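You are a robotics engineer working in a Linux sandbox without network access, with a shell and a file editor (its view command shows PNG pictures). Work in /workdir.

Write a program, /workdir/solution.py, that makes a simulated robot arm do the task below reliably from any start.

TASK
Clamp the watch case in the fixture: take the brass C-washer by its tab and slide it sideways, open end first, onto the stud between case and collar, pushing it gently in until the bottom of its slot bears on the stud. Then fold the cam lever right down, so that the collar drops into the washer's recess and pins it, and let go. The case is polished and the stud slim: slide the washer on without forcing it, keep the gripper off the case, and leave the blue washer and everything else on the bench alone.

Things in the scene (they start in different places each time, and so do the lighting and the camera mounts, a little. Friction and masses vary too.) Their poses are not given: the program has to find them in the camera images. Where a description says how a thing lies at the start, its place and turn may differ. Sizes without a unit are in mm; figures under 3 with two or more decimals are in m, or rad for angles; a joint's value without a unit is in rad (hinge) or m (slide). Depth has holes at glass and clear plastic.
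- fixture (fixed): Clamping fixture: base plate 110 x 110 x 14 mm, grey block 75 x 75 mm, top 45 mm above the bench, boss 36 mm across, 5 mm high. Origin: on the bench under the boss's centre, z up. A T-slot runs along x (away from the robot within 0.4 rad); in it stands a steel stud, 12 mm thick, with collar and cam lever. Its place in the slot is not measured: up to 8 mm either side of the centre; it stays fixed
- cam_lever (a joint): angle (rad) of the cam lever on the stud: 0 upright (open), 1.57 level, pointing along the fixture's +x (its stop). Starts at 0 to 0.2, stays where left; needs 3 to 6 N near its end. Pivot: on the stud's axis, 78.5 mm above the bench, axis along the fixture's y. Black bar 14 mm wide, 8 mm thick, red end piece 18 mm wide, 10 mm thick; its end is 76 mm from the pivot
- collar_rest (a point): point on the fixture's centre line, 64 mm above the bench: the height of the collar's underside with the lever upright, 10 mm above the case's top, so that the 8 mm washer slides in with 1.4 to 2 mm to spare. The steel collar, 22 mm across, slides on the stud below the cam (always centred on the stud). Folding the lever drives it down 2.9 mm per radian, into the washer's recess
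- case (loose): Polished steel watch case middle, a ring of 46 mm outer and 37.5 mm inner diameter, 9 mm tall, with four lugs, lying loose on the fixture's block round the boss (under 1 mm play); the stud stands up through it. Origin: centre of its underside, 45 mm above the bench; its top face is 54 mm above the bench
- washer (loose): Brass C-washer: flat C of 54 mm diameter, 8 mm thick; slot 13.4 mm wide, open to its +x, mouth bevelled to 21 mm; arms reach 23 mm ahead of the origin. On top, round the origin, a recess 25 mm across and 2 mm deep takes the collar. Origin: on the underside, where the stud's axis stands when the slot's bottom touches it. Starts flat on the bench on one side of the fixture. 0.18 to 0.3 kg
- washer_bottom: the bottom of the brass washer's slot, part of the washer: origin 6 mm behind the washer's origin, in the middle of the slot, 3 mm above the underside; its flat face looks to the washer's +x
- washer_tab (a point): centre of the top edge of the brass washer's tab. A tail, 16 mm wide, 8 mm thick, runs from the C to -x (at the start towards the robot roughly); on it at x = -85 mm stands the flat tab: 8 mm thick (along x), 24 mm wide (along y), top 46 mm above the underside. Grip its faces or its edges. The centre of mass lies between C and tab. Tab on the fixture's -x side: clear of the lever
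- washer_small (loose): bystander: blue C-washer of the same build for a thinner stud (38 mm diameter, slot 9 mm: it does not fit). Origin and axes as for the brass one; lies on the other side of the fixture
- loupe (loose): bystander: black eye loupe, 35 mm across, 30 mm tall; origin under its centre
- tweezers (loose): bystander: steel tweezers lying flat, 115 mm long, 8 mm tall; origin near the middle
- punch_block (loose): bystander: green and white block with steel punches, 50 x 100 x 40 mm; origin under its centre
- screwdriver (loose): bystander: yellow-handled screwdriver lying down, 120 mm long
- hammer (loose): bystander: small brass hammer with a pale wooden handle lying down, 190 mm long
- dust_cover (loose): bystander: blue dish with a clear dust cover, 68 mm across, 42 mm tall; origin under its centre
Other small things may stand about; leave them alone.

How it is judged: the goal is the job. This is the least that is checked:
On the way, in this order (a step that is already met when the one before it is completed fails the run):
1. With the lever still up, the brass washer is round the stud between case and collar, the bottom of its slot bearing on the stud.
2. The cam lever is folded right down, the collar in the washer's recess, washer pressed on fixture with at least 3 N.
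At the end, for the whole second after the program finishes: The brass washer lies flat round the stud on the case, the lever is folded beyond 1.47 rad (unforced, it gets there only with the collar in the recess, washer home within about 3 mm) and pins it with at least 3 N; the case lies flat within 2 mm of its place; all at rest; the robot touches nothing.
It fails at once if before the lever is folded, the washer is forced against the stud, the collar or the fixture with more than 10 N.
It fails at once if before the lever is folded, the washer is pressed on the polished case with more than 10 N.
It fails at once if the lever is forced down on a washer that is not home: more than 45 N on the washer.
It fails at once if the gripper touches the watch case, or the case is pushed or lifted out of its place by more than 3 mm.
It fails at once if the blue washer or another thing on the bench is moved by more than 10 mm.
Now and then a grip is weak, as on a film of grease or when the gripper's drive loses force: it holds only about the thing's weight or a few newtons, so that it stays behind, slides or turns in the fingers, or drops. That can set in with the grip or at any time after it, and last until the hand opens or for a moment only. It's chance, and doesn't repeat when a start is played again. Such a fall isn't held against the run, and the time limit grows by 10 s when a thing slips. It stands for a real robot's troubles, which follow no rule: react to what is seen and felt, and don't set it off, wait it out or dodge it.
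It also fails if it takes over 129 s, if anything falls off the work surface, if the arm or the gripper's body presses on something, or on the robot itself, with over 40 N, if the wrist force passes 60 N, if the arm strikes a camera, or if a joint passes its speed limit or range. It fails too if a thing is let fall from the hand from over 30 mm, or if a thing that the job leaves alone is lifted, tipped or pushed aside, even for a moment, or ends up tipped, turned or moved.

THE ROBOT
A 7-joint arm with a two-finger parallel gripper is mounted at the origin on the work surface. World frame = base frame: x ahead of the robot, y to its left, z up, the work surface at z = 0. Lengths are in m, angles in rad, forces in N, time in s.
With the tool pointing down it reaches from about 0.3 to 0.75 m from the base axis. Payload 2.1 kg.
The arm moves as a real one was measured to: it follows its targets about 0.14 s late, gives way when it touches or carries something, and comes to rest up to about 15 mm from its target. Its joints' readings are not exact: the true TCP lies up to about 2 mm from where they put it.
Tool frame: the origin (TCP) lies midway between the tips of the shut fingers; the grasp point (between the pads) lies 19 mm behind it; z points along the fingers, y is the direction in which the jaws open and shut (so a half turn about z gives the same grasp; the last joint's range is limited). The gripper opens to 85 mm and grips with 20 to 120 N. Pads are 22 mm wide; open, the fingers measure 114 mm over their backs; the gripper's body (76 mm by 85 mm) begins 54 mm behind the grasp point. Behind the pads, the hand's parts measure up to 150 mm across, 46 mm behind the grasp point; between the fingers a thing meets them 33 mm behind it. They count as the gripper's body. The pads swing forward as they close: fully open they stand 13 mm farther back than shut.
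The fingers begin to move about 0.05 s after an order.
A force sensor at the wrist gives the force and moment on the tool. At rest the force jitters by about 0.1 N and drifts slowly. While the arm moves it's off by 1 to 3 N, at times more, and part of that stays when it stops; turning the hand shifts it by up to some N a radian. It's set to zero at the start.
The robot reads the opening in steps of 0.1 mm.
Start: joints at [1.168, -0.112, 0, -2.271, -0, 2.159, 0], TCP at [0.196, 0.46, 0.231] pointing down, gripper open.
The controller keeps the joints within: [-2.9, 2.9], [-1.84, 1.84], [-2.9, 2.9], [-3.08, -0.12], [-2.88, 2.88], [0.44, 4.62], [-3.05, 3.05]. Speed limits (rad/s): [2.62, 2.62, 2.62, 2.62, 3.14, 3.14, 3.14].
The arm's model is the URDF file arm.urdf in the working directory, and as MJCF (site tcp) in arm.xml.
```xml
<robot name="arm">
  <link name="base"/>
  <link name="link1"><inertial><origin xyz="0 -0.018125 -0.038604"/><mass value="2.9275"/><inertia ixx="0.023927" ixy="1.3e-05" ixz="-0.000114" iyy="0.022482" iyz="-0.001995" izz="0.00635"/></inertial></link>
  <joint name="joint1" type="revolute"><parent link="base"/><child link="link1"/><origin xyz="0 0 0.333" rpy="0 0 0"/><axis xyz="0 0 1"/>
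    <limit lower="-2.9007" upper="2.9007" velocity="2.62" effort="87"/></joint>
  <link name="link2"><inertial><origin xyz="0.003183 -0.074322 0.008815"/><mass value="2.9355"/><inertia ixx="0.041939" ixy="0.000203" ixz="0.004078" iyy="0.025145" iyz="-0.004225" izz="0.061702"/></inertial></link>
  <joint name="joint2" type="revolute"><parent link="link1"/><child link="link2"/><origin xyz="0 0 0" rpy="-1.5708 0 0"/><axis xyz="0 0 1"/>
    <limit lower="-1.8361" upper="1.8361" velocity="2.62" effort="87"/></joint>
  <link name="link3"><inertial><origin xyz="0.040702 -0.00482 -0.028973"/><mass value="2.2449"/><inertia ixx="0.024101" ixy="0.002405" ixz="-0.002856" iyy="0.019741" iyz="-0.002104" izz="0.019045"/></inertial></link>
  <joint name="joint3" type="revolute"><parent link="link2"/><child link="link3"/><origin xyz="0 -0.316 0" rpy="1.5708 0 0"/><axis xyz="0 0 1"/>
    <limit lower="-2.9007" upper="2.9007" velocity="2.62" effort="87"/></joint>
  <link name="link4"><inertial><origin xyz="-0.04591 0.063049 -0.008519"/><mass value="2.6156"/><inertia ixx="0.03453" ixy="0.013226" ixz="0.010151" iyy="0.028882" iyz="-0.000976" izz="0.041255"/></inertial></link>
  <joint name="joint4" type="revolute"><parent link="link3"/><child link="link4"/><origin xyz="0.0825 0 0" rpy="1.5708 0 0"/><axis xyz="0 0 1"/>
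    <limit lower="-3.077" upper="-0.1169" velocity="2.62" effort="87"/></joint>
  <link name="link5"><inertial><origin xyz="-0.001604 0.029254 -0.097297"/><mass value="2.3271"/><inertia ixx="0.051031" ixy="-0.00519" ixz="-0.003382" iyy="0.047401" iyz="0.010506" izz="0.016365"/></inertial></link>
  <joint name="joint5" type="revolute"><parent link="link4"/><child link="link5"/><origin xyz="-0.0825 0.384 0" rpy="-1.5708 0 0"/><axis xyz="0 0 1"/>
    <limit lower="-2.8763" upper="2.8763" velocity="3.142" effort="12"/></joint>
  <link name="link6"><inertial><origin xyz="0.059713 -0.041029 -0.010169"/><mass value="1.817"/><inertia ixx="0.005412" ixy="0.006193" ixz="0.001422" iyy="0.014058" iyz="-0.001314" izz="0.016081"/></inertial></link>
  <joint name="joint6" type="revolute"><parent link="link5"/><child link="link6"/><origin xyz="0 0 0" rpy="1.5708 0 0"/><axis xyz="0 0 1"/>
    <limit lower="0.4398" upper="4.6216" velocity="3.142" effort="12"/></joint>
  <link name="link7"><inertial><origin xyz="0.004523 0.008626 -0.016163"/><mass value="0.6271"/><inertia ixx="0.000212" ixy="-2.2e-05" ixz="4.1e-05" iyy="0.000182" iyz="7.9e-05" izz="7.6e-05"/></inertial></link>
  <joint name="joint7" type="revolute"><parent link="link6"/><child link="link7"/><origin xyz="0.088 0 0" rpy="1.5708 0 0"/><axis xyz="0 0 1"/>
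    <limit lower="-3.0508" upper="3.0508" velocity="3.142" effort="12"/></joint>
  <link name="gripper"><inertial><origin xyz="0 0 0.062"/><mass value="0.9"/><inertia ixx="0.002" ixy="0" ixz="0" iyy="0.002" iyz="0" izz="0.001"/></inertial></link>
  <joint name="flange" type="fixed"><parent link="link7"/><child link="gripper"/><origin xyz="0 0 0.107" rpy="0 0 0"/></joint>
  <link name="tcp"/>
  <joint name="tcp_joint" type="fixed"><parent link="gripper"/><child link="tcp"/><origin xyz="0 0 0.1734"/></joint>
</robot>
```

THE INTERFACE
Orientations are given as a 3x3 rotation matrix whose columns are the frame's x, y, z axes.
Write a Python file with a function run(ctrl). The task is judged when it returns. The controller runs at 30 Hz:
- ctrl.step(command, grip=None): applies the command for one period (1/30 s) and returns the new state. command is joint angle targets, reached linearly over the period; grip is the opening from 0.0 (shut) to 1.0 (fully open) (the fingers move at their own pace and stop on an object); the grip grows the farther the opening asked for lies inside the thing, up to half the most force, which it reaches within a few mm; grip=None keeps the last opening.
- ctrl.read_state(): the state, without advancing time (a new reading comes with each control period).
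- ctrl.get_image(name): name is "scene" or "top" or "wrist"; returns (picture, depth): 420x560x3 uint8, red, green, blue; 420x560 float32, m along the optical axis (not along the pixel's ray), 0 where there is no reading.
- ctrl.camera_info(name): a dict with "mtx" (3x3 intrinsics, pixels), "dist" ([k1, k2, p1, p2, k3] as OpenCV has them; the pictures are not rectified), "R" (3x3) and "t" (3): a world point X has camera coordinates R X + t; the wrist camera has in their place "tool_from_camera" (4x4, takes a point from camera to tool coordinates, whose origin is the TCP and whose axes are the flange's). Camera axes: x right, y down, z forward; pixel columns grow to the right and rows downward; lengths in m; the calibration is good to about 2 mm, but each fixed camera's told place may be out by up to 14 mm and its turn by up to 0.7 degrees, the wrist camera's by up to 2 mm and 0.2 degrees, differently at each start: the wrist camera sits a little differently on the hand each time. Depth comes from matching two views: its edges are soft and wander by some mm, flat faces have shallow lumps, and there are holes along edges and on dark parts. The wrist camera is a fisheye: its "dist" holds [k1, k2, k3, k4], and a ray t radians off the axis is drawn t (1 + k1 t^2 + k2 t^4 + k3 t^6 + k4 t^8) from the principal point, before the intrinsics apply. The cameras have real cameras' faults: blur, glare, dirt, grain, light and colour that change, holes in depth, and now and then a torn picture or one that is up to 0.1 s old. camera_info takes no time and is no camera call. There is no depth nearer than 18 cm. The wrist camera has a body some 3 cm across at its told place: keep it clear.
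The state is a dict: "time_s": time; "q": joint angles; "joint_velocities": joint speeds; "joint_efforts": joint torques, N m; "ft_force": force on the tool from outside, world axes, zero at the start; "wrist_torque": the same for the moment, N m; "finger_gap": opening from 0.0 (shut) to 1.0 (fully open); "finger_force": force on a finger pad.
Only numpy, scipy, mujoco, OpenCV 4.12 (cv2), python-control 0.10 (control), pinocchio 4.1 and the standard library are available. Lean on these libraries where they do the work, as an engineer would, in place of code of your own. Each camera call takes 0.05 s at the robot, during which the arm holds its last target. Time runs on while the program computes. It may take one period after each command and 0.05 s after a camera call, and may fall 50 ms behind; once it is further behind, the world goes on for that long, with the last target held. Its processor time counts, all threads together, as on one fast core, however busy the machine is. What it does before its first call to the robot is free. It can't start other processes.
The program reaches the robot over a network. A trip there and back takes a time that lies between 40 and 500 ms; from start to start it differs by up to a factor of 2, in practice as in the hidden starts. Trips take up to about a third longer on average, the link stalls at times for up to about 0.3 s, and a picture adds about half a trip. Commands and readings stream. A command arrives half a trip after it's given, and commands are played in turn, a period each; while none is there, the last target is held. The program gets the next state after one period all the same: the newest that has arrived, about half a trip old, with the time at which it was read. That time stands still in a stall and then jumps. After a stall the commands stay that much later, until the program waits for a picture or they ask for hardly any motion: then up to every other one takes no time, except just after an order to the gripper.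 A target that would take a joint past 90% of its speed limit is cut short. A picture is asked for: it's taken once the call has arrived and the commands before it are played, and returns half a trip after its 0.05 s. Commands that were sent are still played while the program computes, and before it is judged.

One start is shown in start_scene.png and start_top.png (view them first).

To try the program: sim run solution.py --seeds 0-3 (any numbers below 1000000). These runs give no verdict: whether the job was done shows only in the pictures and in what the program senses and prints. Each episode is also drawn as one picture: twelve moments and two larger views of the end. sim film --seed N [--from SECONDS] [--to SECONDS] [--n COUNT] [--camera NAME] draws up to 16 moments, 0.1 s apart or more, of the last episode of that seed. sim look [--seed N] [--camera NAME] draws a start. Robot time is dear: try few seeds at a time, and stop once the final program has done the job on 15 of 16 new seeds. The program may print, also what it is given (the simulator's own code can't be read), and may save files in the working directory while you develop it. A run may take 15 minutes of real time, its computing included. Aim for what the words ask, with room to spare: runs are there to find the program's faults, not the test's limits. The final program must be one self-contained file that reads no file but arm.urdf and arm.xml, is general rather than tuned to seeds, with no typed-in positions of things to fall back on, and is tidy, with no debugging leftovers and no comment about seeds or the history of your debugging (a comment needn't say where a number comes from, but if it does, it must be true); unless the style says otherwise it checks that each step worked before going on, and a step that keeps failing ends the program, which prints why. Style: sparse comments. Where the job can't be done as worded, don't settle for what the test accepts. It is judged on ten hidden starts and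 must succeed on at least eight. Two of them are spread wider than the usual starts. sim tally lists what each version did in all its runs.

View /workdir/start_scene.png

View /workdir/start_top.png

```bash
cd /workdir; ls -la; cat arm.xml; sim --help; nproc
```

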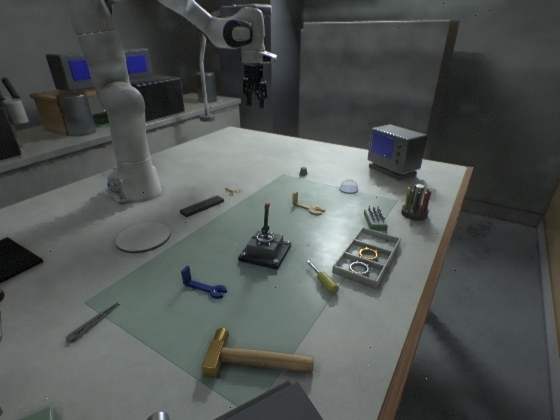

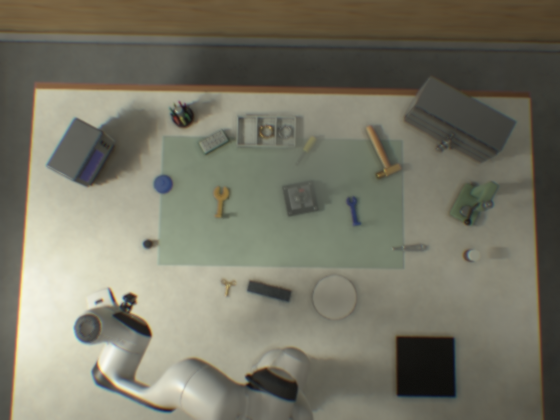

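```text
total 504
drwxr-xr-x  3 agent agent   4096 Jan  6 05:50 .
drwxr-xr-x 23 root  root    4096 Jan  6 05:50 ..
-rw-r--r--  1 agent agent   3548 Jan  1  1970 arm.urdf
-rw-r--r--  1 agent agent   2514 Jan  1  1970 arm.xml
drwxr-xr-x  2 agent agent   4096 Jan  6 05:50 pics
-rw-r--r--  1 agent agent 293177 Jan  1  1970 start_scene.png
-rw-r--r--  1 agent agent 199995 Jan  1  1970 start_top.png
<mujoco model="arm">
  <compiler angle="radian" eulerseq="XYZ"/>
  <worldbody>
    <body name="link1" pos="0 0 0.333" euler="0 0 0">
      <joint name="joint1" axis="0 0 1" range="-2.9007 2.9007" armature="0.258"/>
      <inertial pos="0 -0.018125 -0.038604" mass="2.9275" fullinertia="0.023927 0.022482 0.00635 1.3e-05 -0.000114 -0.001995"/>
      <body name="link2" pos="0 0 0" euler="-1.5708 0 0">
        <joint name="joint2" axis="0 0 1" range="-1.8361 1.8361" armature="0.307"/>
        <inertial pos="0.003183 -0.074322 0.008815" mass="2.9355" fullinertia="0.041939 0.025145 0.061702 0.000203 0.004078 -0.004225"/>
        <body name="link3" pos="0 -0.316 0" euler="1.5708 0 0">
          <joint name="joint3" axis="0 0 1" range="-2.9007 2.9007" armature="0.185"/>
          <inertial pos="0.040702 -0.00482 -0.028973" mass="2.2449" fullinertia="0.024101 0.019741 0.019045 0.002405 -0.002856 -0.002104"/>
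          <body name="link4" pos="0.0825 0 0" euler="1.5708 0 0">
            <joint name="joint4" axis="0 0 1" range="-3.077 -0.1169" armature="0.19"/>
            <inertial pos="-0.04591 0.063049 -0.008519" mass="2.6156" fullinertia="0.03453 0.028882 0.041255 0.013226 0.010151 -0.000976"/>
            <body name="link5" pos="-0.0825 0.384 0" euler="-1.5708 0 0">
              <joint name="joint5" axis="0 0 1" range="-2.8763 2.8763" armature="0.03"/>
              <inertial pos="-0.001604 0.029254 -0.097297" mass="2.3271" fullinertia="0.051031 0.047401 0.016365 -0.00519 -0.003382 0.010506"/>
              <body name="link6" pos="0 0 0" euler="1.5708 0 0">
                <joint name="joint6" axis="0 0 1" range="0.4398 4.6216" armature="0.056"/>
                <inertial pos="0.059713 -0.041029 -0.010169" mass="1.817" fullinertia="0.005412 0.014058 0.016081 0.006193 0.001422 -0.001314"/>
                <body name="link7" pos="0.088 0 0" euler="1.5708 0 0">
                  <joint name="joint7" axis="0 0 1" range="-3.0508 3.0508" armature="0.037"/>
                  <inertial pos="0.004523 0.008626 -0.016163" mass="0.6271" fullinertia="0.000212 0.000182 7.6e-05 -2.2e-05 4.1e-05 7.9e-05"/>
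                  <body name="gripper" pos="0 0 0.107" euler="0 0 0">
                    <inertial pos="0 0 0.062" mass="0.9" diaginertia="0.002 0.002 0.001"/>
                    <site name="tcp" pos="0 0 0.1734"/>
                  </body>
                </body>
              </body>
            </body>
          </body>
        </body>
      </body>
    </body>
  </worldbody>
</mujoco>usage: sim [-h] {run,look,film,tally} ...

positional arguments:
  {run,look,film,tally}

options:
  -h, --help            show this help message and exit
4
```

```bash
cd /workdir; for c in run look film tally; do sim $c --help; done; sim look --seed 0 --camera wrist; sim look --seed 1; ls pics; python -c "import matplotlib; print(matplotlib.__version__)"; python --version
```

```text
usage: sim run [-h] [--seeds SEEDS] [--film] program

positional arguments:
  program

options:
  -h, --help     show this help message and exit
  --seeds SEEDS
  --film
usage: sim look [-h] [--seed SEED] [--camera CAMERA]

options:
  -h, --help       show this help message and exit
  --seed SEED
  --camera CAMERA
usage: sim film [-h] [--seed SEED] [--from START] [--to STOP] [--n N]
                [--camera CAMERA]

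options:
  -h, --help       show this help message and exit
  --seed SEED
  --from START
  --to STOP
  --n N
  --camera CAMERA
usage: sim tally [-h] [program]

positional arguments:
  program

options:
  -h, --help  show this help message and exit
picture: /workdir/pics/look_1.png
picture: /workdir/pics/look_2.png
look_1.png
look_2.png
3.11.2
Python 3.13.15
```

View /workdir/pics/look_1.png

View /workdir/pics/look_2.png

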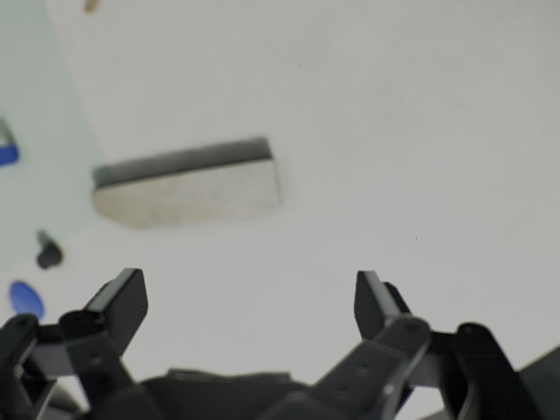

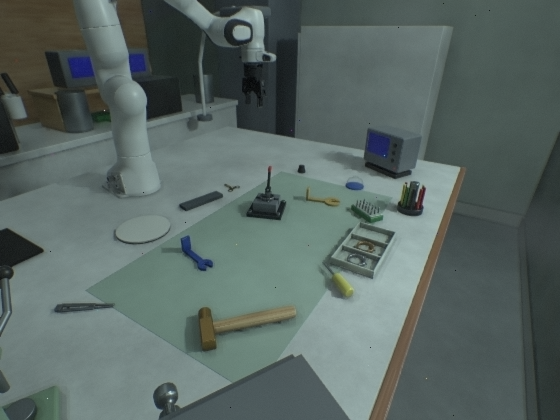

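```bash
mkdir -p /workdir/dev /workdir/data; cd /workdir; cat > dev/e0.py <<'E'
import numpy as np, pickle, mujoco, time
def run(ctrl):
    np.set_printoptions(precision=4,suppress=True)
    m=mujoco.MjModel.from_xml_path('arm.xml'); d=mujoco.MjData(m)
    s=ctrl.read_state(); print(s)
    d.qpos[:]=s['q']; mujoco.mj_forward(m,d); print(d.site_xpos[0],d.site_xmat[0].reshape(3,3))
    out={}
    for c in ['top','scene','wrist']:
        print(c,ctrl.camera_info(c))
        out[c]=(ctrl.get_image(c),ctrl.camera_info(c)); print(ctrl.read_state()['time_s'])
    pickle.dump(out,open('data/e0_%d.pkl'%(time.time()*1000%1e7),'wb'))
E
sim run dev/e0.py --seeds 0-3; ls data
```

```text
seed 0: ran (2.43 s)
  peaks (forces smoothed over 0.04 s; joint_speed as a share of its limit): {'wrist_N': 0.03, 'joint_speed': 0.0}
  printed:
    {'time_s': 0.0, 'q': array([ 1.168 , -0.1117,  0.    , -2.2716,  0.    ,  2.159 ,  0.    ]), 'joint_velocities': array([-0.0029, -0.001 , -0.0023,  0.0001,  0.0015,  0.0042, -0.0003]), 'joint_efforts': array([ -0.0086, -26.73  ,  -0.0897,  23.0262,   0.6643,   2.4474,
            -0.0646]), 'ft_force': array([0., 0., 0.]), 'wrist_torque': array([-0.0042, -0.0027, -0.0064]), 'finger_force': 0.0, 'finger_gap': 1.0002576112412178}
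    [0.1959 0.4597 0.231 ] [[ 0.392   0.92   -0.0003]
     [ 0.92   -0.392  -0.0007]
     [-0.0008 -0.     -1.    ]]
    top {'mtx': array([[530.4833,   0.    , 279.5583],
           [  0.    , 530.0283, 204.9967],
           [  0.    ,   0.    ,   1.    ]]), 'dist': array([0., 0., 0., 0., 0.]), 'R': array([[-0.013 , -0.9999, -0.0001],
           [-0.9915,  0.0129, -0.1296],
           [ 0.1296, -0.0016, -0.9916]]), 't': array([0.0087, 0.5866, 1.7862])}
    0.2667
    scene {'mtx': array([[333.585 ,   0.    , 273.6725],
           [  0.    , 333.2525, 208.4938],
           [  0.    ,   0.    ,   1.    ]]), 'dist': array([0., 0., 0., 0., 0.]), 'R': array([[ 0.8433,  0.5375,  0.001 ],
           [ 0.2703, -0.4225, -0.8651],
           [-0.4646,  0.7298, -0.5015]]), 't': array([-0.4862, -0.0798,  1.243 ])}
    0.6417
    wrist {'mtx': array([[366.8875,   0.    , 279.5   ],
           [  0.    , 366.625 , 209.5   ],
           [  0.    ,   0.    ,   1.    ]]), 'dist': array([-0.012,  0.   ,  0.   ,  0.   ]), 'tool_from_camera': array([[ 0.0003,  0.9625,  0.2713, -0.0686],
           [-1.    ,  0.0003, -0.    , -0.0142],
           [-0.0001, -0.2713,  0.9625, -0.1438],
           [ 0.    ,  0.    ,  0.    ,  1.    ]])}
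    1.0083
seed 1: ran (2.38 s)
  peaks (forces smoothed over 0.04 s; joint_speed as a share of its limit): {'wrist_N': 0.03, 'joint_speed': 0.0}
  printed:
    {'time_s': 0.0, 'q': array([ 1.168 , -0.1117,  0.    , -2.2716,  0.    ,  2.1591, -0.    ]), 'joint_velocities': array([-0.0025,  0.0001,  0.0032,  0.0026,  0.0018,  0.002 ,  0.0005]), 'joint_efforts': array([ -0.0074, -26.721 ,  -0.0853,  23.0369,   0.6723,   2.4508,
            -0.0647]), 'ft_force': array([0., 0., 0.]), 'wrist_torque': array([ 0.0063, -0.0144,  0.0042]), 'finger_force': 0.0, 'finger_gap': 1.0002576112412178}
    [0.1959 0.4597 0.231 ] [[ 0.392   0.92   -0.0003]
     [ 0.92   -0.392  -0.0007]
     [-0.0008 -0.     -1.    ]]
    top {'mtx': array([[530.4833,   0.    , 279.5583],
           [  0.    , 530.0283, 204.9967],
           [  0.    ,   0.    ,   1.    ]]), 'dist': array([0., 0., 0., 0., 0.]), 'R': array([[-0.0197, -0.9998, -0.0104],
           [-0.9905,  0.021 , -0.1356],
           [ 0.1358,  0.0076, -0.9907]]), 't': array([0.0431, 0.5718, 1.8006])}
    0.2583
    scene {'mtx': array([[333.585 ,   0.    , 273.6725],
           [  0.    , 333.2525, 208.4938],
           [  0.    ,   0.    ,   1.    ]]), 'dist': array([0., 0., 0., 0., 0.]), 'R': array([[ 0.8471,  0.5313,  0.0109],
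           [ 0.2556, -0.3895, -0.8849],
           [-0.4658,  0.7524, -0.4657]]), 't': array([-0.4945, -0.0814,  1.2356])}
    0.625
    wrist {'mtx': array([[366.8875,   0.    , 279.5   ],
           [  0.    , 366.625 , 209.5   ],
           [  0.    ,   0.    ,   1.    ]]), 'dist': array([-0.012,  0.   ,  0.   ,  0.   ]), 'tool_from_camera': array([[ 0.0003,  0.9625,  0.2713, -0.0686],
           [-1.    ,  0.0003, -0.    , -0.0142],
           [-0.0001, -0.2713,  0.9625, -0.1438],
           [ 0.    ,  0.    ,  0.    ,  1.    ]])}
    0.9667
seed 2: ran (2.7 s)
  peaks (forces smoothed over 0.04 s; joint_speed as a share of its limit): {'wrist_N': 0.03, 'joint_speed': 0.0}
  printed:
    {'time_s': 0.0, 'q': array([ 1.168 , -0.1117,  0.    , -2.2716, -0.    ,  2.1591,  0.    ]), 'joint_velocities': array([ 0.0017,  0.0012,  0.0018, -0.002 ,  0.0015,  0.0006, -0.0004]), 'joint_efforts': array([ -0.0088, -26.7293,  -0.0988,  23.0261,   0.6667,   2.448 ,
            -0.0743]), 'ft_force': array([0., 0., 0.]), 'wrist_torque': array([ 0.0016,  0.0082, -0.0045]), 'finger_force': 0.0, 'finger_gap': 1.0002576112412178}
    [0.1959 0.4597 0.231 ] [[ 0.392   0.92   -0.0003]
     [ 0.92   -0.392  -0.0007]
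     [-0.0008 -0.     -1.    ]]
    top {'mtx': array([[530.4833,   0.    , 279.5583],
           [  0.    , 530.0283, 204.9967],
           [  0.    ,   0.    ,   1.    ]]), 'dist': array([0., 0., 0., 0., 0.]), 'R': array([[ 0.0132, -0.9998,  0.0157],
           [-0.9904, -0.0153, -0.1375],
           [ 0.1377, -0.0138, -0.9904]]), 't': array([-0.0034,  0.5964,  1.8115])}
    0.325
    scene {'mtx': array([[333.585 ,   0.    , 273.6725],
           [  0.    , 333.2525, 208.4938],
           [  0.    ,   0.    ,   1.    ]]), 'dist': array([0., 0., 0., 0., 0.]), 'R': array([[ 0.8377,  0.5459, -0.0188],
           [ 0.2595, -0.4281, -0.8657],
           [-0.4806,  0.7203, -0.5003]]), 't': array([-0.4852, -0.0906,  1.2399])}
    0.8
    wrist {'mtx': array([[366.8875,   0.    , 279.5   ],
           [  0.    , 366.625 , 209.5   ],
           [  0.    ,   0.    ,   1.    ]]), 'dist': array([-0.012,  0.   ,  0.   ,  0.   ]), 'tool_from_camera': array([[ 0.0003,  0.9625,  0.2713, -0.0686],
           [-1.    ,  0.0003, -0.    , -0.0142],
           [-0.0001, -0.2713,  0.9625, -0.1438],
           [ 0.    ,  0.    ,  0.    ,  1.    ]])}
    1.2667
seed 3: ran (2.55 s)
  peaks (forces smoothed over 0.04 s; joint_speed as a share of its limit): {'wrist_N': 0.03, 'joint_speed': 0.0}
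  printed:
    {'time_s': 0.0, 'q': array([ 1.168 , -0.1117, -0.    , -2.2716,  0.    ,  2.1591,  0.    ]), 'joint_velocities': array([ 0.0002,  0.0018, -0.0005, -0.0013,  0.0001, -0.0019, -0.0008]), 'joint_efforts': array([  0.0003, -26.7254,  -0.0941,  23.0179,   0.6665,   2.4532,
            -0.0628]), 'ft_force': array([0., 0., 0.]), 'wrist_torque': array([-0.0042, -0.0058, -0.0089]), 'finger_force': 0.0, 'finger_gap': 1.0002576112412178}
    [0.1959 0.4597 0.231 ] [[ 0.392   0.92   -0.0003]
     [ 0.92   -0.392  -0.0007]
     [-0.0008 -0.     -1.    ]]
    top {'mtx': array([[530.4833,   0.    , 279.5583],
           [  0.    , 530.0283, 204.9967],
           [  0.    ,   0.    ,   1.    ]]), 'dist': array([0., 0., 0., 0., 0.]), 'R': array([[ 0.0236, -0.9997,  0.0018],
           [-0.9932, -0.0236, -0.1136],
           [ 0.1136,  0.0009, -0.9935]]), 't': array([0.0027, 0.5643, 1.8231])}
    0.2833
    scene {'mtx': array([[333.585 ,   0.    , 273.6725],
           [  0.    , 333.2525, 208.4938],
           [  0.    ,   0.    ,   1.    ]]), 'dist': array([0., 0., 0., 0., 0.]), 'R': array([[ 0.8361,  0.5486, -0.0047],
           [ 0.2741, -0.4251, -0.8627],
           [-0.4753,  0.7199, -0.5058]]), 't': array([-0.4833, -0.1098,  1.2488])}
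    0.7083
    wrist {'mtx': array([[366.8875,   0.    , 279.5   ],
           [  0.    , 366.625 , 209.5   ],
           [  0.    ,   0.    ,   1.    ]]), 'dist': array([-0.012,  0.   ,  0.   ,  0.   ]), 'tool_from_camera': array([[ 0.0003,  0.9625,  0.2713, -0.0686],
           [-1.    ,  0.0003, -0.    , -0.0142],
           [-0.0001, -0.2713,  0.9625, -0.1438],
           [ 0.    ,  0.    ,  0.    ,  1.    ]])}
    1.125
4 run
e0_4681991.pkl
e0_4682221.pkl
e0_4683870.pkl
e0_4684091.pkl
```

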